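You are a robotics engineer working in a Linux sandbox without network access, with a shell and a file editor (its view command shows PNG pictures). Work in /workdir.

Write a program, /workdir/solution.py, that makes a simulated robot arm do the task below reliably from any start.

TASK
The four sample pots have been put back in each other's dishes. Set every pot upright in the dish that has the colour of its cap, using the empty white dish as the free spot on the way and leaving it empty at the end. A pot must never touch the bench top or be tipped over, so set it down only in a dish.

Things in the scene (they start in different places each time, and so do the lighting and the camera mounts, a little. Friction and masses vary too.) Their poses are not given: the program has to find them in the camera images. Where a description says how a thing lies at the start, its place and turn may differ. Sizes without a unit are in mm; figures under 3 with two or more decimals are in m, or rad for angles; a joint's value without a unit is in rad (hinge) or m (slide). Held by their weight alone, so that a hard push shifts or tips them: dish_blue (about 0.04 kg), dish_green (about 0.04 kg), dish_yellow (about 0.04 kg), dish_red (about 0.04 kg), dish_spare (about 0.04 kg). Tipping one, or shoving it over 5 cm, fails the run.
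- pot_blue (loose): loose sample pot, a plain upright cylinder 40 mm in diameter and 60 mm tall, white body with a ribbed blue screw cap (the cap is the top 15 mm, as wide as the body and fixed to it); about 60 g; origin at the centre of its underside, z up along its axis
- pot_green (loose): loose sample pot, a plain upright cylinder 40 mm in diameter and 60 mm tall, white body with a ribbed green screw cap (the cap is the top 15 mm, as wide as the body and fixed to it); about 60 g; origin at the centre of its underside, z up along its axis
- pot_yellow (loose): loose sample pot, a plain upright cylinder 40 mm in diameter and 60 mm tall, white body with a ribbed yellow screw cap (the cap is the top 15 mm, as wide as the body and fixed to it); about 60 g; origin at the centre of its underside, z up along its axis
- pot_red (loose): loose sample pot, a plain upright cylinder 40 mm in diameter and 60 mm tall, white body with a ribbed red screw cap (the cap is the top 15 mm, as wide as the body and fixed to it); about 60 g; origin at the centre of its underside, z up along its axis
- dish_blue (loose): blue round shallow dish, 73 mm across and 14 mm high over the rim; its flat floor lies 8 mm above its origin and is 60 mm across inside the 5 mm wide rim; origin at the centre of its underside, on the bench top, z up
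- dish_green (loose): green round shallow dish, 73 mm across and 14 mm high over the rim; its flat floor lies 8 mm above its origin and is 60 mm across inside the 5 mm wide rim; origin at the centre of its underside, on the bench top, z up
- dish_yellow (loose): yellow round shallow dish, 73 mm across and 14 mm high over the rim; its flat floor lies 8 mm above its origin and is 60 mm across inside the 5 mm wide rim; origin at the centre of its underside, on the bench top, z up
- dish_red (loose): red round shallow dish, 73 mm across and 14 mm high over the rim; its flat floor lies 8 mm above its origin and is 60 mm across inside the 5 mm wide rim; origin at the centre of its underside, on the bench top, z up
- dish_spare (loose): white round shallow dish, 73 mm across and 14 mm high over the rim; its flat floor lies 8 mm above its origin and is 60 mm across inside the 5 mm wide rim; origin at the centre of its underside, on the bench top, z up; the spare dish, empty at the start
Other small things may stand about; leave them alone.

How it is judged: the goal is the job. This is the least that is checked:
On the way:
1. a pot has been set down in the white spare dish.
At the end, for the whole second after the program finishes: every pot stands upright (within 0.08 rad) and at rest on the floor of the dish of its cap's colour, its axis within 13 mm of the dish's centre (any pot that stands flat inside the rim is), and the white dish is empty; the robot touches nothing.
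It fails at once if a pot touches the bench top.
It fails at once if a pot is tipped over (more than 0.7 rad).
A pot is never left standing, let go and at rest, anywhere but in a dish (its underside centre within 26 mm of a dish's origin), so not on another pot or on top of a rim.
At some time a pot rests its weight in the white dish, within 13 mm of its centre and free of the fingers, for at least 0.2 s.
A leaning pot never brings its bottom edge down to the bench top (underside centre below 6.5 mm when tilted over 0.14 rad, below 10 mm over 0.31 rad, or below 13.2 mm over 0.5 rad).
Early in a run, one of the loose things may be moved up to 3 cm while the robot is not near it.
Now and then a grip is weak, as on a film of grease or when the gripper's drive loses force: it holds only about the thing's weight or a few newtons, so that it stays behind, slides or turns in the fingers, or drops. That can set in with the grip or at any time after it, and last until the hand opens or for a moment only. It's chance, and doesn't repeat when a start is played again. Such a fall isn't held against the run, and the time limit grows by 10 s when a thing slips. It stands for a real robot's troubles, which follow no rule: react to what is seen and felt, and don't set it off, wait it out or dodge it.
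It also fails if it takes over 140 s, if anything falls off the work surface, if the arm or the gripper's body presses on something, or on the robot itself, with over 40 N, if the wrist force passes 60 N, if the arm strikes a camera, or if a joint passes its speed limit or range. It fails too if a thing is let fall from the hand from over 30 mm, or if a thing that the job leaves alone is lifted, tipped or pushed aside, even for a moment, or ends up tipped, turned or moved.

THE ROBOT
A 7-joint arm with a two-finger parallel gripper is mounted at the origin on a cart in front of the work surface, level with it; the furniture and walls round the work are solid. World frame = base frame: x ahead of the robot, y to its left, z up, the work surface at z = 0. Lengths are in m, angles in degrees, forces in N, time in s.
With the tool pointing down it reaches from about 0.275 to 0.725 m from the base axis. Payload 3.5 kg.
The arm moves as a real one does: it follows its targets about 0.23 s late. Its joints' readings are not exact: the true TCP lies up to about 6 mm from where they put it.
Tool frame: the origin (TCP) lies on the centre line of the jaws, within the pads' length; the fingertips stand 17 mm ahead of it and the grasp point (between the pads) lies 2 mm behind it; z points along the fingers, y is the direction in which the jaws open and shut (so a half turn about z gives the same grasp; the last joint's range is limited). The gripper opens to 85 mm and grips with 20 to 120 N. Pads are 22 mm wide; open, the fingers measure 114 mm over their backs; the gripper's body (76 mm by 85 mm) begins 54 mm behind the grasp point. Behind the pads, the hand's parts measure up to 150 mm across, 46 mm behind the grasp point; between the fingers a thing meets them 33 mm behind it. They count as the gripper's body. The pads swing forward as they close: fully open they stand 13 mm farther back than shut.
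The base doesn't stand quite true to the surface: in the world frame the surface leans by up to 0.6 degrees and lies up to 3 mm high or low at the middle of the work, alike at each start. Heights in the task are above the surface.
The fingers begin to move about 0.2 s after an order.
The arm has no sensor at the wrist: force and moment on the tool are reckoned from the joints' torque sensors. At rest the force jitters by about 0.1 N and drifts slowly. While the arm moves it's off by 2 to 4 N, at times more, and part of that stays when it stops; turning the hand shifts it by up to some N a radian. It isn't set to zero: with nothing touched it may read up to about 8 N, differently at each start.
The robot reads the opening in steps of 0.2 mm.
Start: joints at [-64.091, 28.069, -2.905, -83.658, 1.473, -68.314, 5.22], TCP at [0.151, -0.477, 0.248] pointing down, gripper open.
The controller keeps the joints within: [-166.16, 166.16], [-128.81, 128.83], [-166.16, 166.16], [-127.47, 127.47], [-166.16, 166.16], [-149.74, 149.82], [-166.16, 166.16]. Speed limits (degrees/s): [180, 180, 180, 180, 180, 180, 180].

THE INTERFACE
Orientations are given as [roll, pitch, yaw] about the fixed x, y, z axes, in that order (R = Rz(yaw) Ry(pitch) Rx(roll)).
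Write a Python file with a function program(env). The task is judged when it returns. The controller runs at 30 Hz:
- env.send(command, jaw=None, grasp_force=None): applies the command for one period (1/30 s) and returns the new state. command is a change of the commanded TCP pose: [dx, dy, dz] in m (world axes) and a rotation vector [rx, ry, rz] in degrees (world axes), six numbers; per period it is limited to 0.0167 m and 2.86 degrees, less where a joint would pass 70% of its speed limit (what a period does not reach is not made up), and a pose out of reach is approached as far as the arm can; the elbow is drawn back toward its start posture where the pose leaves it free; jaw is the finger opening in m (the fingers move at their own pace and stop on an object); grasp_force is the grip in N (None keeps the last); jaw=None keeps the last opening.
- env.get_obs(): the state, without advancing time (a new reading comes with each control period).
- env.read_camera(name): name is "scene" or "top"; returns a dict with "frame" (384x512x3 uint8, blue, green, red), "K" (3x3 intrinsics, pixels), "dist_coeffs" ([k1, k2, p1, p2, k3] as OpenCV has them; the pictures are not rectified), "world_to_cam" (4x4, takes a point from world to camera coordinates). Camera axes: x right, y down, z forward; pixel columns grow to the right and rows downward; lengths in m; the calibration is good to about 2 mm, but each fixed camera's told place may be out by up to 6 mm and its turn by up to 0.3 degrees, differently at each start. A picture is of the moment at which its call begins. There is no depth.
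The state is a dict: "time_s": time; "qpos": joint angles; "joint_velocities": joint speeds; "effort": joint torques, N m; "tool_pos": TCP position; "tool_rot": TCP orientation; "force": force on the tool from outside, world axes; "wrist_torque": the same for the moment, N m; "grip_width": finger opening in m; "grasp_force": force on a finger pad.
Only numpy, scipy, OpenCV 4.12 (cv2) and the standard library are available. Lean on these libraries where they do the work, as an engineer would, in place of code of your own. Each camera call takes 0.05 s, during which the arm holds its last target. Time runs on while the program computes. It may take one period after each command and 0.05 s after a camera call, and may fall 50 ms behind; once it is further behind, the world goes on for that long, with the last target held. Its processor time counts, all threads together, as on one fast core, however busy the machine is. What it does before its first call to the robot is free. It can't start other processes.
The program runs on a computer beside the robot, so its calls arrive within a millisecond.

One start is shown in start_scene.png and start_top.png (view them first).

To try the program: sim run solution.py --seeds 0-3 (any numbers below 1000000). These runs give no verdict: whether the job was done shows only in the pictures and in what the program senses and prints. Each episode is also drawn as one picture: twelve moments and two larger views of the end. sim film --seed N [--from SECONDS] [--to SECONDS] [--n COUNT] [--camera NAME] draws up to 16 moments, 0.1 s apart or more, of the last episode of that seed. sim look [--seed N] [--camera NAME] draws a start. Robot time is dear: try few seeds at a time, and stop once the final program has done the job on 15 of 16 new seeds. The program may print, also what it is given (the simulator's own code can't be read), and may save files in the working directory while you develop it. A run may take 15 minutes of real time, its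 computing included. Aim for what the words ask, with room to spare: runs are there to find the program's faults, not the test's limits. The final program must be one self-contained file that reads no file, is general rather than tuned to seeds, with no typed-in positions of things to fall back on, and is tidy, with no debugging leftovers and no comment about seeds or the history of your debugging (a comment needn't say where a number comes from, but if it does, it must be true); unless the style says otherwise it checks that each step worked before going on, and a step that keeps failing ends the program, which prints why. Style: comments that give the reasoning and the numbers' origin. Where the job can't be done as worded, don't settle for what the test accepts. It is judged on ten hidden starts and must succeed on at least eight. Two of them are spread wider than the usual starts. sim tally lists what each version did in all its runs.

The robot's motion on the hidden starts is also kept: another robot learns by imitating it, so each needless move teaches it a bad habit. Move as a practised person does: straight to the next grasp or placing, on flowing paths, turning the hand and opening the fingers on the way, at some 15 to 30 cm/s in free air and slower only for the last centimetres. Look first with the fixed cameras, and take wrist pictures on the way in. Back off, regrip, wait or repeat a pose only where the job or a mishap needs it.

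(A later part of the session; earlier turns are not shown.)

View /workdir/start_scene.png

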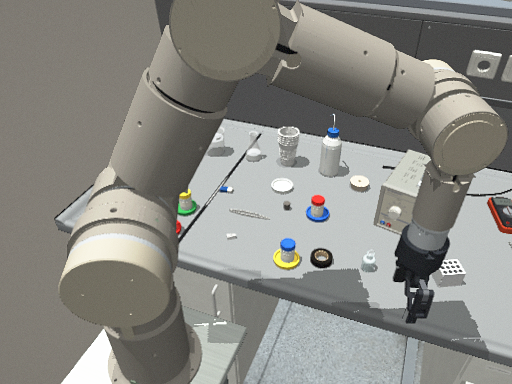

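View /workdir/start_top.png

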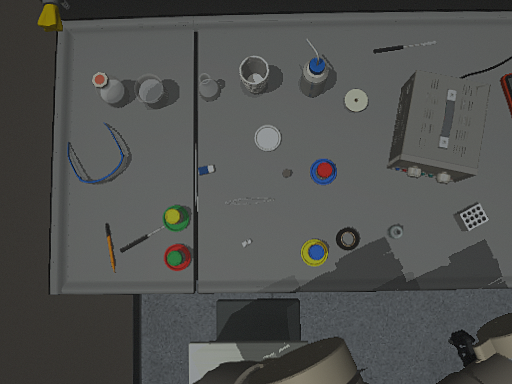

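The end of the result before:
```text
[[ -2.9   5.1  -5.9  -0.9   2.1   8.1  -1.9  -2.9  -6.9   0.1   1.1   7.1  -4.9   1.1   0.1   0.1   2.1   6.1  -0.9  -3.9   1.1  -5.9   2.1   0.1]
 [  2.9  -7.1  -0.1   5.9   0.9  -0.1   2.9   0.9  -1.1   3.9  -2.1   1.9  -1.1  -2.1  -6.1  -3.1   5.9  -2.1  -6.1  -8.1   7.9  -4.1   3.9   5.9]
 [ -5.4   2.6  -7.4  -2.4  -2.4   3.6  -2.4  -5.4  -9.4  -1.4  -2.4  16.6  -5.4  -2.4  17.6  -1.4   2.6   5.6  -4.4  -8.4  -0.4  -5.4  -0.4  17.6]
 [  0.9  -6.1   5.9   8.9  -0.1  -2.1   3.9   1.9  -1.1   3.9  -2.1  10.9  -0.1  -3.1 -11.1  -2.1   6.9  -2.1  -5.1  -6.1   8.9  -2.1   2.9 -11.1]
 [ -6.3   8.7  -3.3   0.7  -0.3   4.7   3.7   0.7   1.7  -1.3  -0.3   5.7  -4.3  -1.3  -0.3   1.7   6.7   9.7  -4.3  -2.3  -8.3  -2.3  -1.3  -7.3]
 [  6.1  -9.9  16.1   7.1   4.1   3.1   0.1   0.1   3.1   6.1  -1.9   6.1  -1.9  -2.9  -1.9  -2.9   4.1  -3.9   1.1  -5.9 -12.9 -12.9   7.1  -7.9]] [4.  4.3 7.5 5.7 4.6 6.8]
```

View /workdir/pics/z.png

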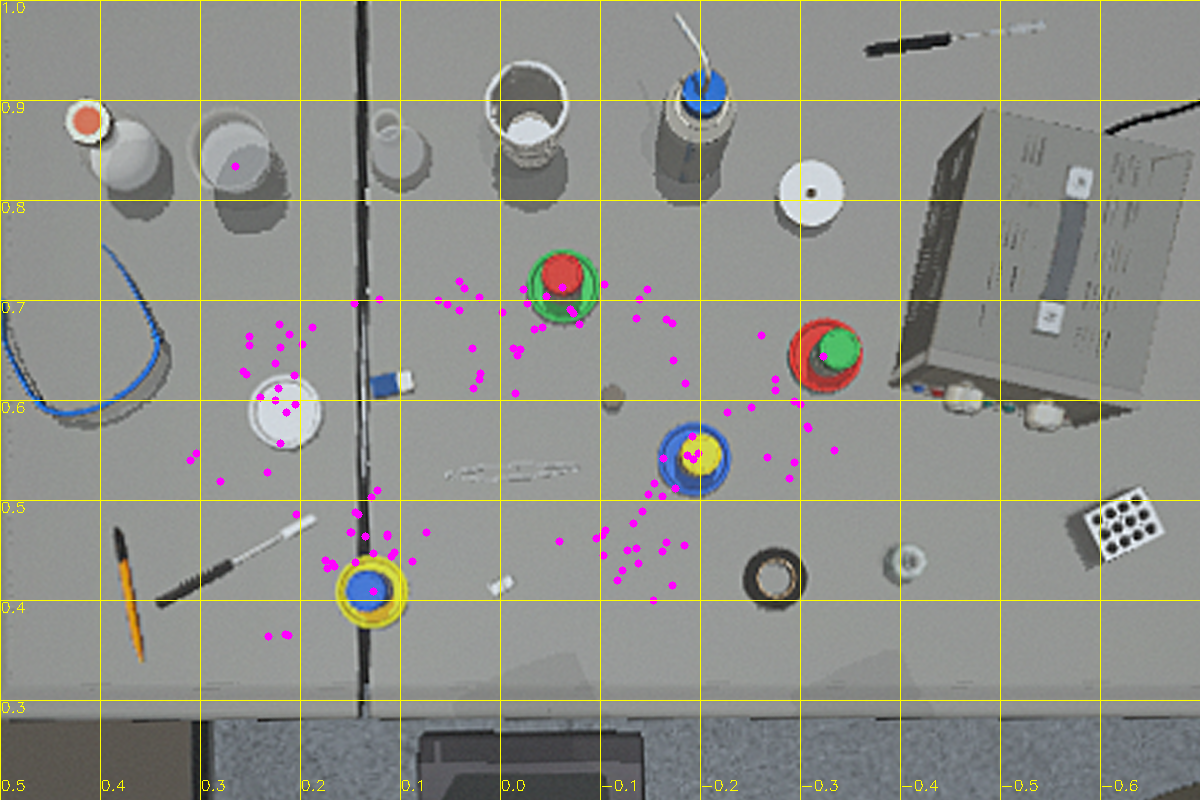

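```bash
cd /workdir; mkdir -p log; (cat vis.py; cat <<'E'
import pickle
from scipy.spatial.transform import Rotation as Rot
def program(env):
    L=[];S=[]
    o=env.get_obs(); cmd=np.array(o['tool_pos']); R=Rot.from_euler('xyz',o['tool_rot'],degrees=True)
    v=View(env.read_camera('top'))
    dd={c:[x for x in find_dish(v,c) if x[2]>-.6][0][0] for c in COLOURS+('white',)}
    pots={c:max([v.fit(c,CAP,dd[k],.015)+(k,) for k in COLOURS if k!=c],key=lambda o:o[1]) for c in COLOURS}
    print(dd,pots)
    st=dict(cmd=cmd,R=R,tag='')
    def shot():
        for n in('scene','top'):
            o=env.get_obs(); S.append((st['tag'],n,o,env.read_camera(n)))
    def send(p,Rn,**k):
        o=env.send(np.r_[p-st['cmd'],(Rn*st['R'].inv()).as_rotvec(degrees=True)],**k); st['cmd']=p;st['R']=Rn
        L.append((st['tag'],p,o)); return o
    def go(p,yaw,T,tag,**k):
        st['tag']=tag;p0=st['cmd'];R0=st['R'];rv=(Rot.from_euler('xyz',[180,0,yaw],degrees=True)*R0.inv()).as_rotvec();n=int(T*30)
        for i in range(1,n+1):
            u=i/n;s=u*u*(3-2*u);send(p0+s*(np.array(p)-p0),Rot.from_rotvec(rv*s)*R0,**k)
    def wait(T,tag,**k):
        st['tag']=tag
        for i in range(int(T*30)): send(st['cmd'],st['R'],**k)
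    def move(a,b,yaw,first):
        go([*a,.135],yaw,2.5 if first else 1.5,'over',jaw=.075);wait(.4,'over');shot()
        go([*a,.048],yaw,.8,'down');wait(.4,'down');shot()
        wait(1.2,'close',jaw=0,grasp_force=30);shot()
        go([*a,.135],yaw,.7,'lift');wait(.5,'lift');shot()
        go([*(a+b)/2,.135],yaw,1,'carry');shot()
        go([*b,.135],yaw,1,'carry');shot()
        go([*b,.068],yaw,.8,'lower');wait(.3,'lower');shot()
        st['tag']='touch';f=[]
        for i in range(45):
            o=send(st['cmd']-[0,0,.0008],st['R']);f.append(o['force'][2])
            if i>8 and f[-1]-np.median(f[3:9])>8:break
        wait(.5,'hold');shot()
        wait(.8,'open',jaw=.07);shot()
        go([*b,.135],yaw,.7,'up')
    c=min(pots,key=lambda c:abs(pots[c][0][1]+.15))
    move(pots[c][0],dd['white'],20,True)
    k=pots[c][3]
    move(pots[k][0],dd[k],20,False)
    go([.55,-.05,.15],0,1,'reach');shot()
    go([.78,-.05,.2],0,2.5,'reach');wait(.5,'reach');shot()
    go([.4,-.3,.2],0,2,'back');wait(.5,'back');shot()
    pickle.dump((L,S,dd,pots),open('log/exp.pkl','wb'))
E
) > exp.py; sim run exp.py --seeds 0
```

```text
seed 0: stopped at 11.56 s: the force at the wrist passed 60 N (11.56 s, 0.08 s of it while the program computed)
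  peaks (forces smoothed over 0.04 s; joint_speed as a share of its limit): {'wrist_N': 60.47, 'joint_speed': 0.17}
  printed:
    {'blue': array([0.4670388 , 0.07356035]), 'green': array([ 0.61606496, -0.18589513]), 'yellow': array([0.65547537, 0.19781897]), 'red': array([0.71896989, 0.04060818]), 'white': array([ 0.42911139, -0.12218168])} {'blue': (array([0.72180072, 0.03622545]), np.float64(0.9791666666666666), np.float64(-0.3970647352897645), 'red'), 'green': (array([0.6542387 , 0.19633886]), np.float64(1.0), np.float64(-0.5062214658154092), 'yellow'), 'yellow': (array([ 0.61765992, -0.18583142]), np.float64(0.9791666666666666), np.float64(-0.17215590974570877), 'green'), 'red': (array([0.46497926, 0.07436762]), np.float64(1.0), np.float64(-0.3345360270763649), 'blue')}
seed 0 drawn, picture: /workdir/pics/film_25_0.png
1 run
```

View /workdir/pics/film_25_0.png

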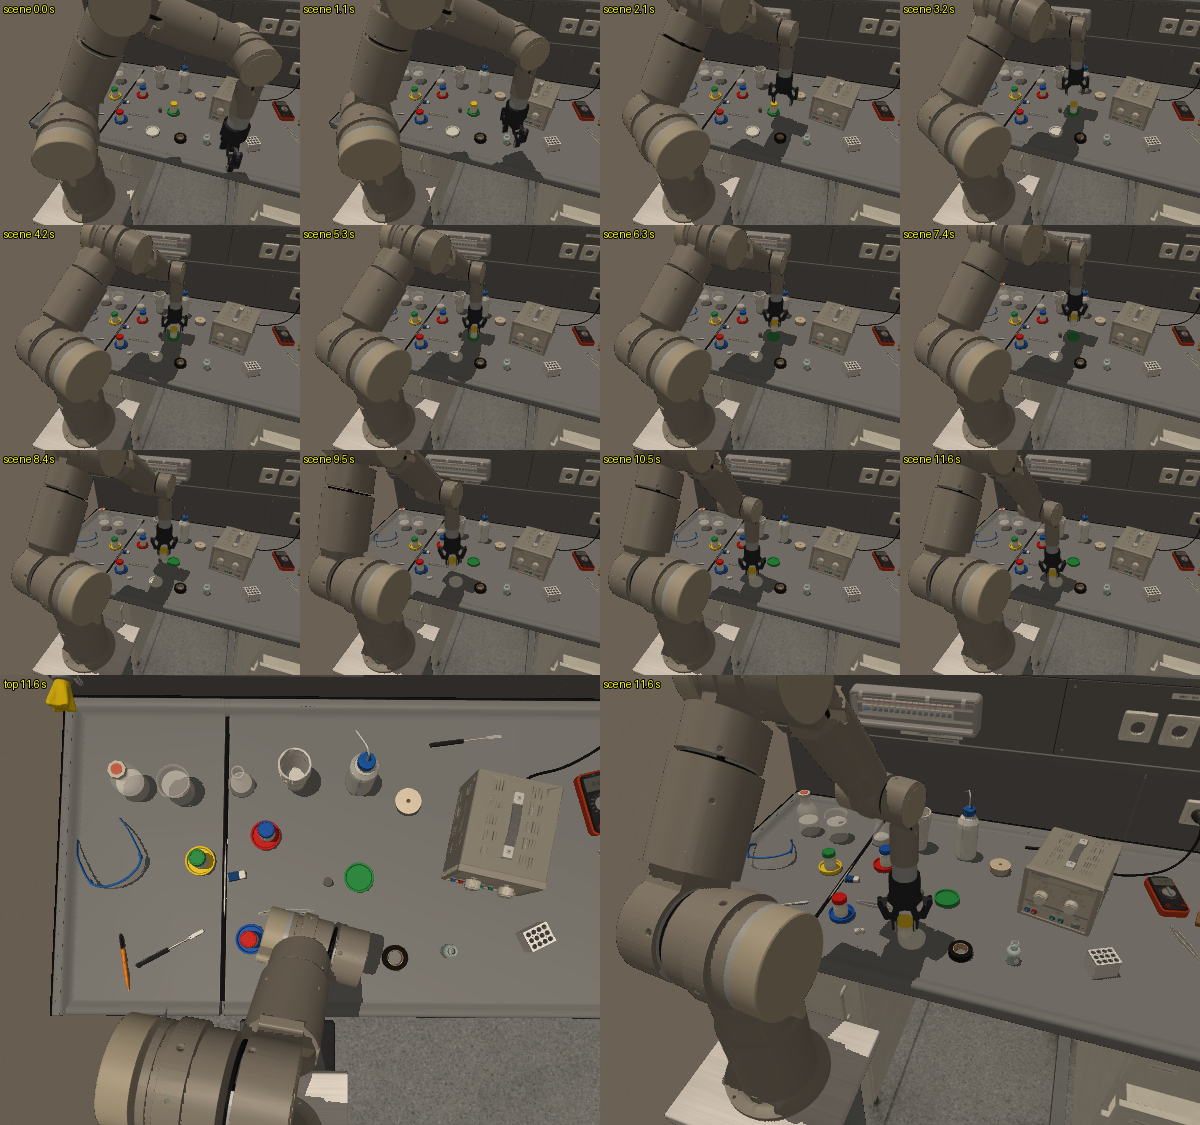

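```bash
cd /workdir; python3 - <<'E'
s=open('exp.py').read()
s=s.replace("def program(env):\n    L=[];S=[]\n","L=[];S=[]\ndef program(env):\n    try: prog(env)\n    finally: pickle.dump((L,S),open('log/exp.pkl','wb'))\ndef prog(env):\n")
s=s.replace("    pickle.dump((L,S,dd,pots),open('log/exp.pkl','wb'))\n","").replace("    print(dd,pots)\n","")
s=s.replace("go([*b,.068]","go([*b,.058]").replace("range(45)","range(70)").replace(".0008]",".0003]").replace(">8:break",">4:break")
s=s.replace("        wait(.5,'hold')","        st['tag']='unload';send(st['cmd']+[0,0,.002],st['R'])\n        wait(.5,'hold')").replace("grasp_force=30","grasp_force=20")
open('exp.py','w').write(s)
E
sim run exp.py --seeds 0; cat > a.py <<'E'
import pickle,numpy as np,cv2
np.set_printoptions(precision=2,suppress=True,linewidth=200)
L,S=pickle.load(open('log/exp.pkl','rb'))
last=None
for i,(t,p,o) in enumerate(L):
    if (t in('touch','unload','hold') and (i<420)) or i%6==0 or (t in ('close','open') and i%2==0 and i<420): print('%.2f'%o['time_s'],t,p*1e3,(o['tool_pos']-p)*1e3,o['force'],o['wrist_torque'],'%.1f %.1f'%(o['grip_width']*1e3,o['grasp_force']),o['tool_rot'])
E
python3 a.py
```

```text
seed 0: ran (34.3 s, 0.05 s of it while the program computed)
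  peaks (forces smoothed over 0.04 s; joint_speed as a share of its limit): {'wrist_N': 17.39, 'joint_speed': 0.69}
seed 0 drawn, picture: /workdir/pics/film_26_0.png
1 run
0.13 over [ 151.24 -473.46  246.  ] [-0.28 -0.16  0.07] [ 2.69  3.42 -5.87] [ 0.57 -0.2   0.15] 85.3 0.0 [-179.94    0.38  -72.36]
0.33 over [ 162.43 -466.56  243.33] [-11.02  -7.02   3.  ] [ 1.42  2.62 -6.18] [ 0.42 -0.03  0.12] 82.0 0.0 [-179.94    0.34  -72.26]
0.53 over [ 188.19 -450.67  237.2 ] [-25.99 -18.4    8.05] [ 0.75  3.08 -6.57] [0.51 0.14 0.16] 75.0 0.0 [-179.98    0.04  -70.16]
0.73 over [ 225.67 -427.56  228.28] [-38.27 -26.77  11.33] [ 1.26  4.36 -7.38] [0.71 0.08 0.21] 75.0 0.0 [-179.97   -0.01  -65.26]
0.93 over [ 271.98 -399.    217.26] [-48.43 -33.46  13.98] [-0.77  2.88 -6.8 ] [0.42 0.41 0.15] 75.0 0.0 [-179.95   -0.05  -58.16]
1.13 over [ 324.27 -366.76  204.82] [-55.68 -38.23  15.96] [-1.94  3.9  -7.45] [0.52 0.62 0.2 ] 75.0 0.0 [-179.94   -0.11  -49.26]
1.33 over [ 379.66 -332.6   191.64] [-59.58 -41.37  18.58] [-3.76  2.81 -5.98] [0.32 0.84 0.21] 75.0 0.0 [-179.98   -0.33  -39.12]
1.53 over [ 435.29 -298.29  178.4 ] [-62.18 -40.84  17.61] [-6.2   2.14 -6.15] [0.16 1.25 0.28] 75.0 0.0 [-179.98   -0.12  -28.26]
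1.73 over [ 488.29 -265.61  165.79] [-59.69 -39.77  17.18] [-4.97  1.54 -7.14] [-0.03  1.02  0.24] 75.0 0.0 [179.99  -0.21 -17.3 ]
1.93 over [ 535.8  -236.31  154.48] [-53.93 -36.22  15.61] [-6.27  0.7  -6.28] [-0.18  1.19  0.3 ] 75.0 0.0 [179.98  -0.28  -6.78]
2.13 over [ 574.95 -212.17  145.16] [-45.36 -30.3   13.14] [-7.06 -0.13 -7.93] [-0.41  1.3   0.35] 75.0 0.0 [179.99  -0.29   2.7 ]
2.33 over [ 602.86 -194.96  138.52] [-33.63 -22.31   9.81] [-7.28 -1.96 -7.47] [-0.72  1.31  0.36] 75.0 0.0 [-179.99   -0.3    10.57]
2.53 over [ 616.68 -186.43  135.23] [-18.76 -12.41   5.67] [-8.02 -2.87 -6.07] [-0.79  1.39  0.41] 75.0 0.0 [-179.97   -0.32   16.26]
2.73 over [ 617.66 -185.83  135.  ] [-4.63 -4.11  2.42] [-8.05 -3.63 -7.51] [-0.98  1.36  0.42] 75.0 0.0 [-179.98   -0.35   19.16]
2.93 over [ 617.66 -185.83  135.  ] [-0.72 -3.51  2.57] [-7.78 -3.2  -6.89] [-0.85  1.31  0.39] 75.0 0.0 [179.87  -0.36  19.87]
3.23 down [ 617.66 -185.83  128.56] [-0.08 -3.24  8.73] [-7.13 -3.41 -6.93] [-0.89  1.19  0.35] 75.0 0.0 [179.91  -0.37  19.94]
3.43 down [ 617.66 -185.83  102.27] [ 1.25 -3.55 28.42] [-8.24 -3.12 -5.98] [-0.85  1.4   0.42] 75.0 0.0 [179.83  -0.53  19.91]
3.63 down [ 617.66 -185.83   70.56] [ 0.49 -3.1  35.22] [-7.22 -3.98 -6.73] [-1.    1.18  0.35] 75.0 0.0 [179.94  -0.41  19.93]
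3.83 down [ 617.66 -185.83   49.71] [-0.09 -2.83 25.95] [-7.35 -3.49 -5.63] [-0.84  1.22  0.36] 75.0 0.0 [-179.99   -0.32   19.94]
4.03 down [ 617.66 -185.83   48.  ] [-0.51 -2.67  7.53] [-8.16 -1.46 -5.96] [-0.5   1.34  0.4 ] 75.0 0.0 [-179.97   -0.29   19.94]
4.23 down [ 617.66 -185.83   48.  ] [-1.03 -2.62  2.97] [-7.18 -1.77 -5.76] [-0.56  1.18  0.35] 75.0 0.0 [-180.     -0.27   19.97]
4.47 close [ 617.66 -185.83   48.  ] [-0.04 -2.99  2.61] [-7.57 -2.07 -6.73] [-0.67  1.27  0.37] 75.0 0.0 [179.93  -0.38  19.94]
4.53 close [ 617.66 -185.83   48.  ] [-0.05 -2.98  2.45] [-7.63 -2.17 -6.52] [-0.67  1.28  0.37] 75.0 0.0 [179.93  -0.38  19.94]
4.60 close [ 617.66 -185.83   48.  ] [-0.05 -2.94  2.34] [-7.6  -2.13 -6.48] [-0.67  1.28  0.37] 75.0 0.0 [179.94  -0.38  19.95]
4.67 close [ 617.66 -185.83   48.  ] [ 0.02 -2.96  2.32] [-7.83 -2.21 -6.63] [-0.68  1.3   0.38] 66.9 0.0 [179.94  -0.39  19.94]
4.73 close [ 617.66 -185.83   48.  ] [ 0.08 -3.01  2.3 ] [-7.77 -2.17 -6.45] [-0.66  1.32  0.39] 57.3 0.0 [179.93  -0.4   19.94]
4.80 close [ 617.66 -185.83   48.  ] [ 0.14 -3.04  2.27] [-7.82 -2.12 -6.55] [-0.67  1.33  0.39] 47.3 0.0 [179.93  -0.4   19.94]
4.87 close [ 617.66 -185.83   48.  ] [ 0.33 -3.06  2.46] [-9.06 -1.96 -6.61] [-0.69  1.44  0.41] 39.5 20.3 [179.91  -0.42  19.94]
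4.93 close [ 617.66 -185.83   48.  ] [ 0.4  -3.03  2.38] [-7.98 -1.05 -2.14] [-0.61  1.23  0.4 ] 39.5 20.9 [179.91  -0.43  19.95]
5.00 close [ 617.66 -185.83   48.  ] [ 0.44 -3.03  2.39] [-8.24 -1.49 -3.95] [-0.61  1.38  0.4 ] 39.5 20.5 [179.91  -0.44  19.94]
5.07 close [ 617.66 -185.83   48.  ] [ 0.46 -3.03  2.4 ] [-8.56 -1.66 -4.65] [-0.62  1.47  0.37] 39.5 20.5 [179.9   -0.44  19.94]
5.13 close [ 617.66 -185.83   48.  ] [ 0.46 -3.03  2.4 ] [-8.57 -1.61 -4.16] [-0.61  1.45  0.39] 39.5 20.5 [179.9   -0.44  19.94]
5.20 close [ 617.66 -185.83   48.  ] [ 0.45 -3.03  2.4 ] [-8.28 -1.75 -4.23] [-0.64  1.38  0.4 ] 39.5 20.6 [179.91  -0.44  19.94]
5.27 close [ 617.66 -185.83   48.  ] [ 0.44 -3.03  2.4 ] [-8.02 -1.81 -3.85] [-0.65  1.34  0.4 ] 39.5 20.6 [179.91  -0.43  19.94]
5.33 close [ 617.66 -185.83   48.  ] [ 0.43 -3.03  2.4 ] [-7.84 -1.78 -3.79] [-0.66  1.29  0.41] 39.5 20.6 [179.91  -0.43  19.94]
5.40 close [ 617.66 -185.83   48.  ] [ 0.43 -3.04  2.4 ] [-7.62 -1.72 -3.74] [-0.65  1.25  0.39] 39.5 20.6 [179.91  -0.43  19.95]
5.47 close [ 617.66 -185.83   48.  ] [ 0.42 -3.04  2.4 ] [-7.38 -1.78 -3.55] [-0.68  1.18  0.4 ] 39.5 20.6 [179.91  -0.43  19.95]
5.53 close [ 617.66 -185.83   48.  ] [ 0.42 -3.04  2.4 ] [-7.13 -1.91 -3.54] [-0.67  1.14  0.41] 39.5 20.6 [179.91  -0.43  19.95]
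5.60 close [ 617.66 -185.83   48.  ] [ 0.36 -3.05  2.4 ] [-7.34 -1.93 -2.99] [-0.68  1.17  0.4 ] 39.5 20.7 [179.91  -0.42  19.95]
5.83 lift [ 617.66 -185.83   56.27] [ 0.14 -3.08 -5.87] [-6.99 -2.25 -3.85] [-0.78  1.11  0.42] 39.5 20.6 [179.92  -0.39  19.94]
6.03 lift [ 617.66 -185.83   88.4 ] [ -2.72  -2.06 -32.14] [-7.66 -1.79 -9.73] [-0.7   1.24  0.38] 39.5 20.3 [-179.75   -0.     19.94]
6.23 lift [ 617.66 -185.83  122.55] [ -0.15  -3.98 -33.69] [-7.08 -3.91 -8.59] [-1.04  1.17  0.36] 39.5 20.3 [179.88  -0.32  19.88]
6.43 lift [ 617.66 -185.83  135.  ] [  0.47  -4.27 -13.68] [-7.39 -2.84 -7.04] [-0.81  1.23  0.37] 39.5 20.3 [179.74  -0.42  19.88]
6.63 lift [ 617.66 -185.83  135.  ] [ 0.26 -3.43 -0.56] [-7.76 -2.5  -7.43] [-0.77  1.28  0.39] 39.5 20.3 [179.87  -0.42  19.92]
6.83 lift [ 617.66 -185.83  135.  ] [ 0.01 -2.29  0.69] [-8.05 -2.11 -8.29] [-0.74  1.33  0.4 ] 39.5 20.3 [-179.95   -0.37   19.97]
7.13 carry [ 613.08 -184.28  135.  ] [ 4.54 -4.4   1.98] [-8.38 -1.82 -8.03] [-0.67  1.41  0.41] 39.5 20.3 [179.96  -0.38  19.94]
7.33 carry [ 593.22 -177.58  135.  ] [19.75 -9.64  2.61] [-6.67 -3.49 -8.12] [-0.94  1.16  0.36] 39.5 20.3 [179.9   -0.47  19.92]
7.53 carry [ 565.82 -168.33  135.  ] [ 28.93 -12.48   2.7 ] [-4.69 -2.53 -6.97] [-0.72  0.79  0.26] 39.5 20.3 [179.92  -0.42  19.97]
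7.73 carry [ 539.92 -159.59  135.  ] [ 29.54 -12.53   3.37] [-5.99 -1.96 -8.27] [-0.71  0.99  0.29] 39.5 20.3 [179.88  -0.43  20.  ]
7.93 carry [ 524.59 -154.41  135.  ] [19.87 -9.3   3.9 ] [-5.81 -2.69 -8.01] [-0.81  0.95  0.28] 39.5 20.3 [179.86  -0.46  20.  ]
8.23 carry [ 518.8  -152.46  135.  ] [ 7.23 -5.21  3.25] [-6.72 -3.26 -6.23] [-0.82  1.13  0.33] 39.5 20.3 [179.88  -0.46  19.96]
8.43 carry [ 498.94 -145.76  135.  ] [19.67 -9.61  2.02] [-6.76 -3.69 -6.29] [-0.87  1.16  0.36] 39.5 20.3 [179.93  -0.41  19.93]
8.63 carry [ 471.54 -136.51  135.  ] [ 28.62 -12.6    2.4 ] [-6.89 -3.68 -7.58] [-0.94  1.18  0.36] 39.5 20.3 [179.92  -0.41  19.95]
8.83 carry [ 445.65 -127.76  135.  ] [ 29.11 -12.64   2.89] [-6.78 -2.65 -7.06] [-0.76  1.12  0.32] 39.5 20.3 [179.9   -0.43  19.96]
9.03 carry [ 430.31 -122.59  135.  ] [19.45 -9.39  3.29] [-7.76 -4.54 -7.29] [-1.1   1.29  0.37] 39.5 20.3 [179.88  -0.45  19.96]
9.33 lower [ 429.11 -122.18  129.3 ] [ 2.58 -3.72  8.43] [-6.67 -2.92 -5.72] [-0.74  1.1   0.33] 39.5 20.3 [179.9   -0.44  19.96]
9.53 lower [ 429.11 -122.18  106.04] [ 2.06 -3.46 25.94] [-6.36 -3.44 -5.84] [-0.84  1.09  0.32] 39.5 20.3 [179.79  -0.65  19.94]
9.73 lower [ 429.11 -122.18   77.96] [ 0.65 -3.03 31.48] [-6.85 -3.82 -6.25] [-0.94  1.13  0.34] 39.5 20.3 [179.93  -0.43  19.94]
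9.93 lower [ 429.11 -122.18   59.52] [ 0.21 -2.83 23.49] [-8.03 -3.78 -4.76] [-0.84  1.33  0.41] 39.5 20.3 [179.97  -0.33  19.97]
10.13 lower [ 429.11 -122.18   58.  ] [-0.29 -2.51  7.05] [-6.47 -1.65 -5.98] [-0.51  1.07  0.33] 39.5 20.3 [-179.98   -0.27   19.98]
10.43 touch [ 429.11 -122.18   57.7 ] [-0.15 -3.19  3.19] [-6.75 -2.85 -6.08] [-0.72  1.14  0.35] 39.5 20.3 [179.94  -0.39  19.91]
10.47 touch [ 429.11 -122.18   57.4 ] [-0.24 -3.13  3.33] [-6.57 -2.44 -6.05] [-0.69  1.1   0.34] 39.5 20.3 [179.94  -0.38  19.91]
10.50 touch [ 429.11 -122.18   57.1 ] [-0.32 -3.08  3.5 ] [-6.79 -2.38 -6.01] [-0.67  1.14  0.34] 39.5 20.3 [179.95  -0.37  19.92]
10.53 touch [ 429.11 -122.18   56.8 ] [-0.38 -3.05  3.67] [-6.91 -2.53 -6.08] [-0.69  1.15  0.35] 39.5 20.3 [179.95  -0.37  19.92]
10.57 touch [ 429.11 -122.18   56.5 ] [-0.44 -3.01  3.8 ] [-6.81 -2.65 -5.91] [-0.7   1.14  0.33] 39.5 20.3 [179.95  -0.36  19.93]
10.60 touch [ 429.11 -122.18   56.2 ] [-0.53 -2.96  3.88] [-6.68 -2.55 -5.72] [-0.69  1.13  0.34] 39.5 20.3 [179.96  -0.35  19.93]
10.63 touch [ 429.11 -122.18   55.9 ] [-0.64 -2.93  3.92] [-6.6  -2.76 -5.73] [-0.72  1.11  0.33] 39.5 20.3 [179.96  -0.34  19.93]
10.67 touch [ 429.11 -122.18   55.6 ] [-0.76 -2.91  3.92] [-6.32 -2.85 -5.63] [-0.73  1.07  0.33] 39.5 20.3 [179.97  -0.33  19.93]
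10.70 touch [ 429.11 -122.18   55.3 ] [-0.89 -2.89  3.91] [-6.36 -2.63 -5.59] [-0.68  1.07  0.32] 39.5 20.3 [179.98  -0.32  19.93]
10.73 touch [ 429.11 -122.18   55.  ] [-0.98 -2.87  3.89] [-6.95 -2.69 -5.6 ] [-0.69  1.14  0.34] 39.5 20.3 [179.98  -0.31  19.93]
10.77 touch [ 429.11 -122.18   54.7 ] [-0.88 -2.88  3.91] [-7.04 -2.56 -5.46] [-0.68  1.17  0.33] 39.5 20.3 [179.98  -0.31  19.93]
10.80 touch [ 429.11 -122.18   54.4 ] [-0.68 -2.92  3.97] [-6.89 -2.61 -5.38] [-0.68  1.16  0.36] 39.5 20.3 [179.97  -0.33  19.93]
10.83 touch [ 429.11 -122.18   54.1 ] [-0.49 -2.94  4.03] [-7.06 -2.61 -5.04] [-0.65  1.19  0.34] 39.5 20.3 [179.96  -0.34  19.94]
10.87 touch [ 429.11 -122.18   53.8 ] [-0.35 -2.95  4.07] [-7.24 -2.45 -4.94] [-0.61  1.22  0.37] 39.5 20.3 [179.95  -0.35  19.94]
10.90 touch [ 429.11 -122.18   53.5 ] [-0.26 -2.96  4.1 ] [-7.12 -2.33 -5.17] [-0.62  1.21  0.35] 39.5 20.3 [179.95  -0.36  19.94]
10.93 touch [ 429.11 -122.18   53.2 ] [-0.22 -2.96  4.11] [-7.33 -2.38 -5.66] [-0.64  1.24  0.35] 39.5 20.3 [179.95  -0.36  19.94]
10.97 touch [ 429.11 -122.18   52.9 ] [-0.19 -2.97  4.12] [-7.05 -2.32 -5.67] [-0.62  1.17  0.36] 39.5 20.3 [179.95  -0.36  19.94]
11.00 touch [ 429.11 -122.18   52.6 ] [-0.17 -2.97  4.13] [-6.97 -2.28 -6.02] [-0.65  1.18  0.34] 39.5 20.3 [179.95  -0.36  19.94]
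11.03 touch [ 429.11 -122.18   52.3 ] [-0.16 -2.98  4.14] [-7.13 -2.41 -5.99] [-0.66  1.19  0.35] 39.5 20.3 [179.95  -0.36  19.94]
11.07 touch [ 429.11 -122.18   52.  ] [-0.13 -2.98  4.14] [-7.25 -2.47 -5.95] [-0.69  1.2   0.36] 39.5 20.3 [179.95  -0.37  19.94]
11.10 touch [ 429.11 -122.18   51.7 ] [-0.11 -2.99  4.15] [-7.41 -2.83 -6.17] [-0.73  1.25  0.36] 39.5 20.3 [179.94  -0.37  19.94]
11.13 touch [ 429.11 -122.18   51.4 ] [-0.08 -2.99  4.16] [-7.57 -2.89 -6.16] [-0.74  1.27  0.38] 39.5 20.3 [179.94  -0.37  19.94]
11.17 touch [ 429.11 -122.18   51.1 ] [-0.06 -2.99  4.17] [-7.73 -2.85 -6.45] [-0.77  1.3   0.41] 39.5 20.3 [179.94  -0.37  19.94]
11.20 touch [ 429.11 -122.18   50.8 ] [-0.05 -3.    4.18] [-7.77 -2.62 -4.65] [-0.71  1.31  0.38] 39.5 20.4 [179.94  -0.37  19.94]
11.23 touch [ 429.11 -122.18   50.5 ] [-0.   -3.04  4.34] [-8.84 -1.58  1.23] [-0.4   1.62  0.39] 39.5 20.8 [179.94  -0.37  19.94]
11.27 unload [ 429.11 -122.18   52.5 ] [ 0.   -3.06  2.28] [-9.65 -1.01  4.74] [-0.2   1.77  0.41] 39.5 21.0 [179.94  -0.38  19.94]
11.30 hold [ 429.11 -122.18   52.5 ] [ 0.04 -3.06  2.2 ] [-10.49  -0.37  10.05] [-0.    2.01  0.41] 39.5 21.4 [179.93  -0.38  19.94]
11.33 hold [ 429.11 -122.18   52.5 ] [ 0.04 -3.09  2.15] [-10.85   0.23  12.34] [0.17 2.09 0.43] 39.5 21.5 [179.93  -0.38  19.94]
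11.37 hold [ 429.11 -122.18   52.5 ] [ 0.06 -3.09  2.16] [-11.19   0.18  11.38] [0.16 2.17 0.42] 39.5 21.5 [179.93  -0.38  19.94]
11.40 hold [ 429.11 -122.18   52.5 ] [ 0.07 -3.08  2.2 ] [-11.22  -0.12   9.14] [0.04 2.14 0.43] 39.5 21.3 [179.93  -0.39  19.95]
11.43 hold [ 429.11 -122.18   52.5 ] [ 0.11 -3.1   2.23] [-10.98  -0.26   6.92] [-0.05  2.1   0.42] 39.5 21.1 [179.92  -0.4   19.95]
11.47 hold [ 429.11 -122.18   52.5 ] [ 0.24 -3.16  2.28] [-10.37  -1.26   4.26] [-0.29  1.93  0.4 ] 39.5 21.0 [179.9   -0.42  19.94]
11.50 hold [ 429.11 -122.18   52.5 ] [ 0.37 -3.22  2.33] [-9.81 -1.63  1.98] [-0.41  1.8   0.4 ] 39.5 20.8 [179.89  -0.43  19.94]
11.53 hold [ 429.11 -122.18   52.5 ] [ 0.43 -3.24  2.37] [-9.77 -1.8   0.46] [-0.45  1.77  0.42] 39.5 20.7 [179.88  -0.44  19.94]
11.57 hold [ 429.11 -122.18   52.5 ] [ 0.46 -3.25  2.4 ] [-9.66 -1.94 -1.21] [-0.56  1.74  0.41] 39.5 20.6 [179.88  -0.45  19.95]
11.60 hold [ 429.11 -122.18   52.5 ] [ 0.51 -3.26  2.41] [-9.6  -2.01 -1.28] [-0.55  1.73  0.41] 39.5 20.6 [179.87  -0.46  19.95]
11.63 hold [ 429.11 -122.18   52.5 ] [ 0.51 -3.27  2.39] [-9.77 -1.87 -0.4 ] [-0.48  1.77  0.41] 39.5 20.6 [179.87  -0.46  19.95]
11.67 hold [ 429.11 -122.18   52.5 ] [ 0.53 -3.28  2.39] [-9.72 -1.91 -0.65] [-0.5   1.75  0.41] 39.5 20.6 [179.87  -0.46  19.94]
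11.70 hold [ 429.11 -122.18   52.5 ] [ 0.64 -3.31  2.41] [-9.21 -2.11 -1.27] [-0.55  1.66  0.39] 39.5 20.6 [179.86  -0.48  19.94]
11.73 hold [ 429.11 -122.18   52.5 ] [ 0.71 -3.33  2.42] [-8.78 -2.2  -1.47] [-0.57  1.59  0.4 ] 39.5 20.6 [179.85  -0.48  19.94]
11.77 hold [ 429.11 -122.18   52.5 ] [ 0.7  -3.33  2.42] [-8.79 -2.32 -1.84] [-0.6   1.56  0.39] 39.5 20.6 [179.86  -0.48  19.94]
11.93 open [ 429.11 -122.18   52.5 ] [ 0.66 -3.32  2.42] [-7.72 -2.8  -2.09] [-0.73  1.35  0.37] 39.5 20.6 [179.87  -0.46  19.94]
12.00 open [ 429.11 -122.18   52.5 ] [ 0.65 -3.31  2.42] [-7.45 -3.09 -2.03] [-0.81  1.26  0.36] 39.5 20.6 [179.87  -0.46  19.94]
12.07 open [ 429.11 -122.18   52.5 ] [ 0.63 -3.29  2.42] [-7.05 -3.45 -2.06] [-0.87  1.19  0.36] 39.5 20.6 [179.88  -0.45  19.94]
12.13 open [ 429.11 -122.18   52.5 ] [-0.   -2.88  2.  ] [-7.65 -2.7  -6.53] [-0.76  1.24  0.37] 47.8 0.0 [179.95  -0.38  19.94]
12.20 open [ 429.11 -122.18   52.5 ] [-0.14 -2.81  1.95] [-7.04 -2.81 -6.39] [-0.78  1.18  0.35] 57.6 0.0 [179.96  -0.37  19.95]
12.27 open [ 429.11 -122.18   52.5 ] [-0.16 -2.88  1.96] [-7.48 -2.81 -6.73] [-0.77  1.25  0.35] 67.2 0.0 [179.96  -0.36  19.94]
12.33 open [ 429.11 -122.18   52.5 ] [-0.01 -2.96  2.1 ] [-7.43 -2.38 -6.26] [-0.7   1.26  0.38] 70.1 0.0 [179.94  -0.38  19.94]
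12.40 open [ 429.11 -122.18   52.5 ] [ 0.04 -2.97  2.15] [-7.66 -2.38 -6.24] [-0.71  1.28  0.38] 70.1 0.0 [179.94  -0.38  19.94]
12.47 open [ 429.11 -122.18   52.5 ] [ 0.03 -2.98  2.18] [-7.55 -2.34 -6.34] [-0.71  1.26  0.36] 70.1 0.0 [179.94  -0.38  19.94]
12.53 open [ 429.11 -122.18   52.5 ] [ 0.02 -2.98  2.19] [-7.46 -2.32 -6.35] [-0.7   1.25  0.38] 70.1 0.0 [179.94  -0.38  19.94]
12.60 open [ 429.11 -122.18   52.5 ] [ 0.02 -3.    2.2 ] [-7.33 -2.36 -6.33] [-0.69  1.24  0.36] 70.1 0.0 [179.94  -0.38  19.94]
12.67 open [ 429.11 -122.18   52.5 ] [ 0.03 -3.    2.21] [-7.5  -2.37 -6.36] [-0.68  1.25  0.37] 70.1 0.0 [179.94  -0.38  19.94]
12.83 up [ 429.11 -122.18   54.6 ] [ 0.03 -3.02  0.12] [-7.32 -2.29 -6.27] [-0.69  1.22  0.37] 70.1 0.0 [179.94  -0.38  19.94]
13.03 up [ 429.11 -122.18   79.3 ] [ -1.69  -2.63 -22.34] [-6.91 -2.9  -7.92] [-0.83  1.12  0.34] 70.1 0.0 [-179.9    -0.12   19.94]
13.23 up [ 429.11 -122.18  113.61] [ -0.34  -2.61 -33.27] [-7.38 -3.37 -7.61] [-0.91  1.24  0.39] 70.1 0.0 [-179.96   -0.33   19.88]
13.43 up [ 429.11 -122.18  134.46] [  0.44  -2.68 -22.45] [-8.93 -1.89 -7.25] [-0.69  1.48  0.44] 70.1 0.0 [179.97  -0.47  19.89]
13.63 over [ 436.83 -111.26  135.  ] [ -6.7  -13.64  -2.45] [-7.28 -4.85 -7.45] [-1.19  1.21  0.36] 70.1 0.0 [179.88  -0.55  19.86]
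13.83 over [462.89 -74.39 135.  ] [-25.5  -40.12   2.4 ] [-8.82 -4.9  -6.22] [-1.05  1.42  0.42] 75.0 0.0 [179.84  -0.43  19.64]
14.03 over [501.22 -20.15 135.  ] [-39.38 -60.4    2.94] [-8.33 -2.95 -6.95] [-0.78  1.35  0.36] 75.0 0.0 [179.88  -0.4   19.75]
14.23 over [545.43  42.39 135.  ] [-46.82 -72.02   2.9 ] [-9.74 -3.71 -5.87] [-0.87  1.62  0.45] 75.0 0.0 [179.89  -0.36  19.86]
14.43 over [589.1  104.17 135.  ] [-47.42 -73.06   2.48] [-7.82 -4.44 -6.98] [-1.06  1.3   0.39] 75.0 0.0 [179.9  -0.3  20. ]
14.63 over [625.83 156.14 135.  ] [-41.33 -63.29   1.72] [-7.64 -3.44 -7.36] [-0.94  1.29  0.4 ] 75.0 0.0 [179.91  -0.23  20.14]
14.83 over [649.22 189.24 135.  ] [-28.56 -43.14   0.69] [-7.31 -4.01 -5.94] [-0.99  1.23  0.38] 75.0 0.0 [179.92  -0.17  20.25]
15.03 over [654.24 196.34 135.  ] [-10.39 -15.3   -0.57] [-7.7  -3.13 -6.17] [-0.88  1.34  0.41] 75.0 0.0 [179.97  -0.15  20.23]
15.23 over [654.24 196.34 135.  ] [-2.96 -5.07 -0.37] [-8.52 -4.06 -5.94] [-0.95  1.45  0.42] 75.0 0.0 [179.94  -0.14  20.05]
15.53 down [654.24 196.34 133.29] [-0.71 -2.79  3.53] [-8.67 -4.52 -7.17] [-1.1   1.45  0.43] 75.0 0.0 [179.92  -0.32  20.  ]
15.73 down [654.24 196.34 112.44] [ 1.26 -2.83 23.55] [-6.88 -3.59 -5.53] [-0.93  1.18  0.35] 75.0 0.0 [179.91  -0.59  19.91]
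15.93 down [654.24 196.34  80.73] [ 0.21 -1.61 34.46] [-7.57 -0.65 -6.08] [-0.43  1.28  0.38] 75.0 0.0 [-179.95   -0.44   20.  ]
16.13 down [654.24 196.34  54.44] [ 0.01 -3.08 30.88] [-8.27 -2.53 -5.68] [-0.67  1.4   0.39] 75.0 0.0 [179.97  -0.32  19.92]
16.33 down [654.24 196.34  48.  ] [-0.45 -3.38 12.14] [-9.1  -2.69 -4.99] [-0.64  1.53  0.45] 75.0 0.0 [179.96  -0.25  19.91]
16.53 down [654.24 196.34  48.  ] [ 0.17 -3.31  4.39] [-7.12 -2.69 -6.27] [-0.74  1.19  0.33] 75.0 0.0 [179.9   -0.38  19.93]
16.83 close [654.24 196.34  48.  ] [ 0.27 -3.23  2.9 ] [-7.23 -2.28 -6.68] [-0.68  1.2   0.36] 75.0 0.0 [179.88  -0.42  19.94]
17.03 close [654.24 196.34  48.  ] [ 0.16 -3.15  2.44] [-6.94 -2.81 -6.2 ] [-0.76  1.18  0.34] 66.9 0.0 [179.91  -0.4   19.93]
17.23 close [654.24 196.34  48.  ] [ 0.11 -3.11  2.18] [-7.27 -2.99 -6.21] [-0.77  1.21  0.35] 39.5 20.3 [179.92  -0.38  19.93]
17.43 close [654.24 196.34  48.  ] [ 0.14 -3.07  2.09] [-7.57 -2.78 -0.39] [-0.82  1.3   0.35] 39.5 20.8 [179.92  -0.38  19.94]
17.63 close [654.24 196.34  48.  ] [ 0.15 -3.07  2.07] [-8.55 -2.63  2.65] [-0.81  1.48  0.35] 39.5 21.0 [179.91  -0.37  19.94]
17.83 close [654.24 196.34  48.  ] [ 0.16 -3.07  2.05] [-9.44 -2.42  5.27] [-0.77  1.65  0.34] 39.5 21.3 [179.91  -0.36  19.94]
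18.13 lift [654.24 196.34  50.22] [ 0.15 -3.07 -0.16] [-8.9  -2.39  4.4 ] [-0.75  1.55  0.33] 39.5 21.3 [179.91  -0.36  19.94]
18.33 lift [654.24 196.34  76.26] [ -1.36  -3.37 -24.93] [-6.46 -4.4  -9.45] [-1.08  1.07  0.32] 39.5 20.2 [179.96  -0.15  19.94]
18.53 lift [654.24 196.34 112.44] [ -0.88  -3.43 -35.99] [-6.87 -2.86 -6.68] [-0.75  1.16  0.35] 39.5 20.2 [179.91  -0.21  19.92]
18.73 lift [654.24 196.34 134.43] [  0.58  -2.75 -23.09] [-8.77 -2.43 -9.19] [-0.83  1.48  0.43] 39.5 20.3 [179.95  -0.48  19.88]
18.93 lift [654.24 196.34 135.  ] [ 0.96 -2.78 -2.33] [-5.78 -3.98 -7.49] [-1.02  0.96  0.28] 39.5 20.3 [179.93  -0.56  19.91]
19.13 lift [654.24 196.34 135.  ] [-0.4  -3.07  0.33] [-5.59 -3.75 -8.32] [-0.98  0.93  0.28] 39.5 20.3 [179.95  -0.3   19.95]
19.43 carry [654.  193.9 135. ] [ 0.17 -0.61  1.89] [-6.54 -3.33 -8.7 ] [-0.95  1.07  0.32] 39.5 20.3 [179.94  -0.36  19.97]
19.63 carry [650.89 162.82 135.  ] [ 3.69 27.31  2.89] [-5.94 -0.59 -6.81] [-0.5   1.03  0.31] 39.5 20.3 [179.94  -0.5   20.13]
19.83 carry [645.65 110.32 135.  ] [ 5.7  50.08  2.37] [-7.21 -1.11 -7.68] [-0.54  1.21  0.35] 39.5 20.3 [179.92  -0.39  20.06]
20.03 carry [640.1   54.77 135.  ] [ 7.15 56.33  3.14] [-7.76 -0.88 -6.86] [-0.44  1.31  0.38] 39.5 20.3 [179.87  -0.42  19.98]
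20.23 carry [636.08  14.51 135.  ] [ 5.92 42.38  3.51] [-7.74 -3.11 -8.01] [-0.82  1.3   0.37] 39.5 20.3 [179.83  -0.42  19.83]
20.53 carry [634.91   2.79 135.  ] [1.44 4.63 3.11] [-5.91 -3.23 -7.29] [-0.78  0.98  0.3 ] 39.5 20.3 [179.85  -0.41  19.73]
20.73 carry [631.8 -28.3 135. ] [ 3.32 29.22  2.15] [-6.28 -0.15 -6.32] [-0.38  1.05  0.31] 39.5 20.3 [180.    -0.42  20.18]
20.93 carry [626.56 -80.79 135.  ] [ 5.71 50.8   2.29] [-8.25 -0.9  -8.76] [-0.57  1.39  0.42] 39.5 20.3 [179.94  -0.39  20.09]
21.13 carry [ 621.01 -136.35  135.  ] [ 6.26 56.57  2.32] [-7.09 -2.11 -7.28] [-0.68  1.2   0.34] 39.5 20.3 [179.91  -0.37  19.94]
21.33 carry [ 616.99 -176.61  135.  ] [ 4.46 42.18  3.78] [-7.72 -1.86 -6.26] [-0.54  1.31  0.39] 39.5 20.3 [179.85  -0.47  19.64]
21.63 lower [ 616.06 -185.9   133.48] [-0.    2.04  4.49] [-7.06 -3.06 -8.83] [-0.82  1.17  0.35] 39.5 20.3 [179.87  -0.41  19.64]
21.83 lower [ 616.06 -185.9   115.04] [ 0.44 -0.86 20.12] [-7.46 -1.4  -6.4 ] [-0.54  1.21  0.35] 39.5 20.3 [179.94  -0.41  19.98]
22.03 lower [ 616.06 -185.9    86.96] [ 1.55 -0.83 30.94] [-7.8  -1.66 -5.67] [-0.55  1.33  0.4 ] 39.5 20.3 [179.99  -0.52  20.08]
22.23 lower [ 616.06 -185.9    63.7 ] [ 0.06 -2.91 27.6 ] [-8.13 -1.92 -6.41] [-0.6   1.34  0.4 ] 39.5 20.3 [179.99  -0.36  19.97]
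22.43 lower [ 616.06 -185.9    58.  ] [-0.61 -3.49 11.06] [-6.81 -1.84 -6.68] [-0.58  1.13  0.34] 39.5 20.3 [-179.98   -0.3    19.9 ]
22.63 lower [ 616.06 -185.9    58.  ] [ 0.08 -3.17  4.07] [-7.19 -2.9  -6.78] [-0.77  1.22  0.36] 39.5 20.3 [179.94  -0.38  19.94]
22.93 touch [ 616.06 -185.9    56.5 ] [ 0.29 -3.09  4.14] [-7.1  -2.43 -6.73] [-0.71  1.19  0.35] 39.5 20.3 [179.91  -0.42  19.94]
23.13 touch [ 616.06 -185.9    54.7 ] [ 0.11 -3.    4.24] [-6.84 -3.48 -6.28] [-0.86  1.15  0.35] 39.5 20.3 [179.93  -0.39  19.94]
23.33 touch [ 616.06 -185.9    52.9 ] [ 0.04 -3.04  4.21] [-7.3  -2.84 -6.42] [-0.75  1.23  0.37] 39.5 20.3 [179.93  -0.38  19.94]
23.53 touch [ 616.06 -185.9    51.1 ] [ 0.04 -3.05  4.22] [-7.42 -2.54 -6.14] [-0.71  1.24  0.37] 39.5 20.3 [179.93  -0.38  19.94]
23.73 touch [ 616.06 -185.9    49.3 ] [ 0.04 -3.01  4.21] [-7.65 -3.86 -6.3 ] [-0.92  1.27  0.38] 39.5 20.3 [179.94  -0.38  19.94]
23.93 touch [ 616.06 -185.9    47.5 ] [ 0.04 -2.96  4.2 ] [-7.4  -3.08 -6.81] [-0.82  1.25  0.37] 39.5 20.3 [179.95  -0.39  19.93]
24.13 hold [ 616.06 -185.9    49.2 ] [ 0.42 -3.21  2.25] [-8.49 -1.67  0.58] [-0.63  1.49  0.36] 39.5 21.1 [179.88  -0.41  19.94]
24.33 hold [ 616.06 -185.9    49.2 ] [ 0.42 -3.21  2.25] [-8.44 -1.97  0.88] [-0.67  1.47  0.35] 39.5 21.1 [179.88  -0.41  19.95]
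24.63 open [ 616.06 -185.9    49.2 ] [ 0.42 -3.21  2.25] [-8.53 -1.79  0.9 ] [-0.66  1.48  0.35] 39.5 21.1 [179.88  -0.41  19.94]
24.83 open [ 616.06 -185.9    49.2 ] [ 0.34 -3.16  1.96] [-7.28 -3.53 -6.38] [-0.96  1.21  0.34] 43.0 0.0 [179.89  -0.4   19.94]
25.03 open [ 616.06 -185.9    49.2 ] [ 0.11 -3.08  1.66] [-7.29 -3.7  -7.44] [-1.    1.21  0.36] 69.7 0.0 [179.91  -0.38  19.94]
25.23 open [ 616.06 -185.9    49.2 ] [-0.15 -3.04  1.61] [-7.66 -3.56 -7.87] [-0.96  1.27  0.37] 70.1 0.0 [179.94  -0.34  19.94]
25.53 up [ 616.06 -185.9    49.77] [-0.15 -3.14  1.24] [-7.39 -3.52 -6.87] [-0.93  1.22  0.37] 70.1 0.0 [179.93  -0.34  19.94]
25.73 up [ 616.06 -185.9    71.44] [ -1.39  -2.92 -19.09] [-6.99 -3.21 -6.87] [-0.84  1.17  0.35] 70.1 0.0 [-179.99   -0.18   19.97]
25.93 up [ 616.06 -185.9   107.13] [ -1.48  -3.45 -34.06] [-7.42 -3.4  -6.67] [-0.85  1.23  0.37] 70.1 0.0 [179.93  -0.16  19.94]
26.13 up [ 616.06 -185.9   132.81] [  0.49  -2.95 -26.01] [-7.11 -3.57 -7.5 ] [-0.97  1.18  0.36] 70.1 0.0 [179.83  -0.4   19.99]
26.33 reach [ 612.85 -179.29  135.73] [ 4.25 -9.76 -4.46] [-8.   -3.23 -7.51] [-0.93  1.37  0.4 ] 70.1 0.0 [179.77  -0.52  19.96]
26.53 reach [ 598.94 -150.66  138.89] [ 13.56 -30.94  -2.28] [-7.23 -3.85 -6.65] [-0.91  1.25  0.38] 70.1 0.0 [-179.99   -0.42   18.54]
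26.73 reach [ 579.73 -111.16  143.25] [ 20.19 -43.62  -2.73] [-6.17 -4.33 -7.4 ] [-1.05  1.06  0.3 ] 70.1 0.0 [-179.99   -0.35   14.88]
26.93 reach [561.59 -73.84 147.37] [ 20.93 -43.21  -1.97] [-6.5  -1.11 -7.1 ] [-0.54  1.16  0.31] 70.1 0.0 [179.99  -0.36   9.62]
27.13 reach [550.84 -51.73 149.81] [ 14.24 -28.76   0.09] [-6.76 -1.62 -6.82] [-0.62  1.21  0.29] 70.1 0.0 [179.99  -0.4    4.47]
27.43 reach [551.89 -50.   150.41] [ 0.11 -4.82  2.45] [-5.26 -0.54 -5.98] [-0.4   0.98  0.23] 70.1 0.0 [179.98  -0.44   0.56]
27.63 reach [561.18 -50.   152.43] [-9.39 -4.26  0.61] [-6.87 -0.38 -6.87] [-0.33  1.22  0.29] 70.1 0.0 [179.96  -0.41  -0.14]
27.83 reach [576.94 -50.   155.86] [-15.71  -2.59  -0.6 ] [-8.49  0.3  -7.15] [-0.29  1.52  0.37] 70.1 0.0 [179.97  -0.45  -0.05]
28.03 reach [597.76 -50.   160.38] [-21.72  -2.87  -2.61] [-8.57 -0.11 -6.05] [-0.29  1.53  0.4 ] 70.1 0.0 [179.95  -0.36  -0.06]
28.23 reach [622.23 -50.   165.7 ] [-26.18  -2.84  -3.81] [-7.97 -0.53 -7.61] [-0.4   1.44  0.36] 70.1 0.0 [179.95  -0.34  -0.05]
28.43 reach [648.95 -50.   171.51] [-29.03  -2.75  -4.72] [-7.22 -0.33 -6.56] [-0.35  1.29  0.31] 70.1 0.0 [179.94  -0.3   -0.03]
28.63 reach [676.48 -50.   177.5 ] [-30.23  -2.63  -5.31] [-6.15  0.43 -6.68] [-0.24  1.13  0.28] 70.1 0.0 [179.93  -0.26   0.02]
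28.83 reach [703.43 -50.   183.35] [-29.69  -2.45  -5.5 ] [-8.58  0.92 -7.77] [-0.17  1.58  0.42] 70.1 0.0 [179.91  -0.23   0.09]
29.03 reach [728.38 -50.   188.78] [-27.1   -2.15  -4.99] [-8.04 -0.36 -6.67] [-0.34  1.45  0.36] 70.1 0.0 [179.83  -0.22   0.26]
29.23 reach [749.91 -50.   193.46] [-21.16  -0.73  -3.84] [-6.71 -0.68 -6.71] [-0.46  1.32  0.33] 70.1 0.0 [179.42  -0.44   0.84]
29.43 reach [766.61 -50.   197.09] [-28.32  -2.81 -13.32] [-6.67  0.16 -6.22] [-0.22  1.2   0.31] 70.1 0.0 [-179.97    0.36    0.11]
29.63 reach [777.07 -50.   199.36] [-31.23  -5.11 -16.1 ] [-7.46 -0.29 -7.35] [-0.38  1.35  0.35] 70.1 0.0 [-179.94    1.04   -0.1 ]
29.83 reach [780. -50. 200.] [-27.19  -2.71 -16.77] [-6.97  1.17 -6.92] [-0.13  1.25  0.33] 70.1 0.0 [-179.74    0.91    0.1 ]
30.03 reach [780. -50. 200.] [-25.37  -5.46 -13.59] [-6.67  0.54 -6.59] [-0.18  1.19  0.31] 70.1 0.0 [-179.81    0.56   -0.42]
30.23 reach [780. -50. 200.] [-24.22  -3.38 -10.46] [-6.54  0.62 -6.57] [-0.2   1.18  0.3 ] 70.1 0.0 [-179.99    0.28   -0.1 ]
30.53 back [775.16 -53.19 200.  ] [-19.5    0.18  -9.98] [-6.1  -0.46 -5.97] [-0.37  1.12  0.27] 70.1 0.0 [179.97   0.28   0.26]
30.73 back [751.85 -68.52 200.  ] [ -3.51  12.25 -14.14] [-5.58  1.34 -5.21] [-0.02  1.04  0.28] 70.1 0.0 [-179.94    0.96    0.45]
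30.93 back [713.35 -93.85 200.  ] [ 15.06  24.12 -12.53] [-6.32  1.28 -5.79] [-0.09  1.18  0.33] 70.1 0.0 [-179.85    0.86    0.31]
31.13 back [ 664.2  -126.19  200.  ] [ 28.49  32.17 -12.17] [-3.78  0.83 -5.46] [-0.12  0.71  0.2 ] 70.1 0.0 [-179.72    0.78    0.23]
31.33 back [ 608.97 -162.52  200.  ] [ 36.76  36.73 -11.49] [-5.72 -0.17 -5.1 ] [-0.3   1.05  0.27] 70.1 0.0 [-179.67    0.63    0.21]
31.53 back [ 552.23 -199.85  200.  ] [ 39.8   38.33 -10.99] [-6.58  1.02 -5.64] [-0.05  1.18  0.34] 70.1 0.0 [-179.59    0.47    0.22]
31.73 back [ 498.52 -235.19  200.  ] [ 38.31  37.91 -10.78] [-5.47 -0.51 -5.79] [-0.37  1.    0.26] 70.1 0.0 [-179.5     0.28    0.38]
31.93 back [ 452.41 -265.52  200.  ] [ 30.89  32.8  -10.55] [-5.59  0.43 -6.74] [-0.24  0.99  0.27] 70.1 0.0 [-179.49    0.15    0.32]
32.13 back [ 418.47 -287.85  200.  ] [ 18.36  24.63 -10.45] [-5.78 -0.16 -5.9 ] [-0.3   1.02  0.26] 70.1 0.0 [-179.49    0.03    0.24]
32.33 back [ 401.24 -299.19  200.  ] [  0.68  13.3  -10.39] [-6.88  0.58 -6.24] [-0.18  1.19  0.31] 70.1 0.0 [-179.5    -0.07    0.15]
32.53 back [ 400. -300.  200.] [-17.06   1.9  -10.08] [-6.44 -0.78 -7.44] [-0.46  1.15  0.29] 70.1 0.0 [-179.58   -0.09    0.1 ]
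32.73 back [ 400. -300.  200.] [-21.88  -0.84  -8.8 ] [-5.81 -0.42 -5.69] [-0.33  1.04  0.27] 70.1 0.0 [-179.88    0.07    0.23]
```

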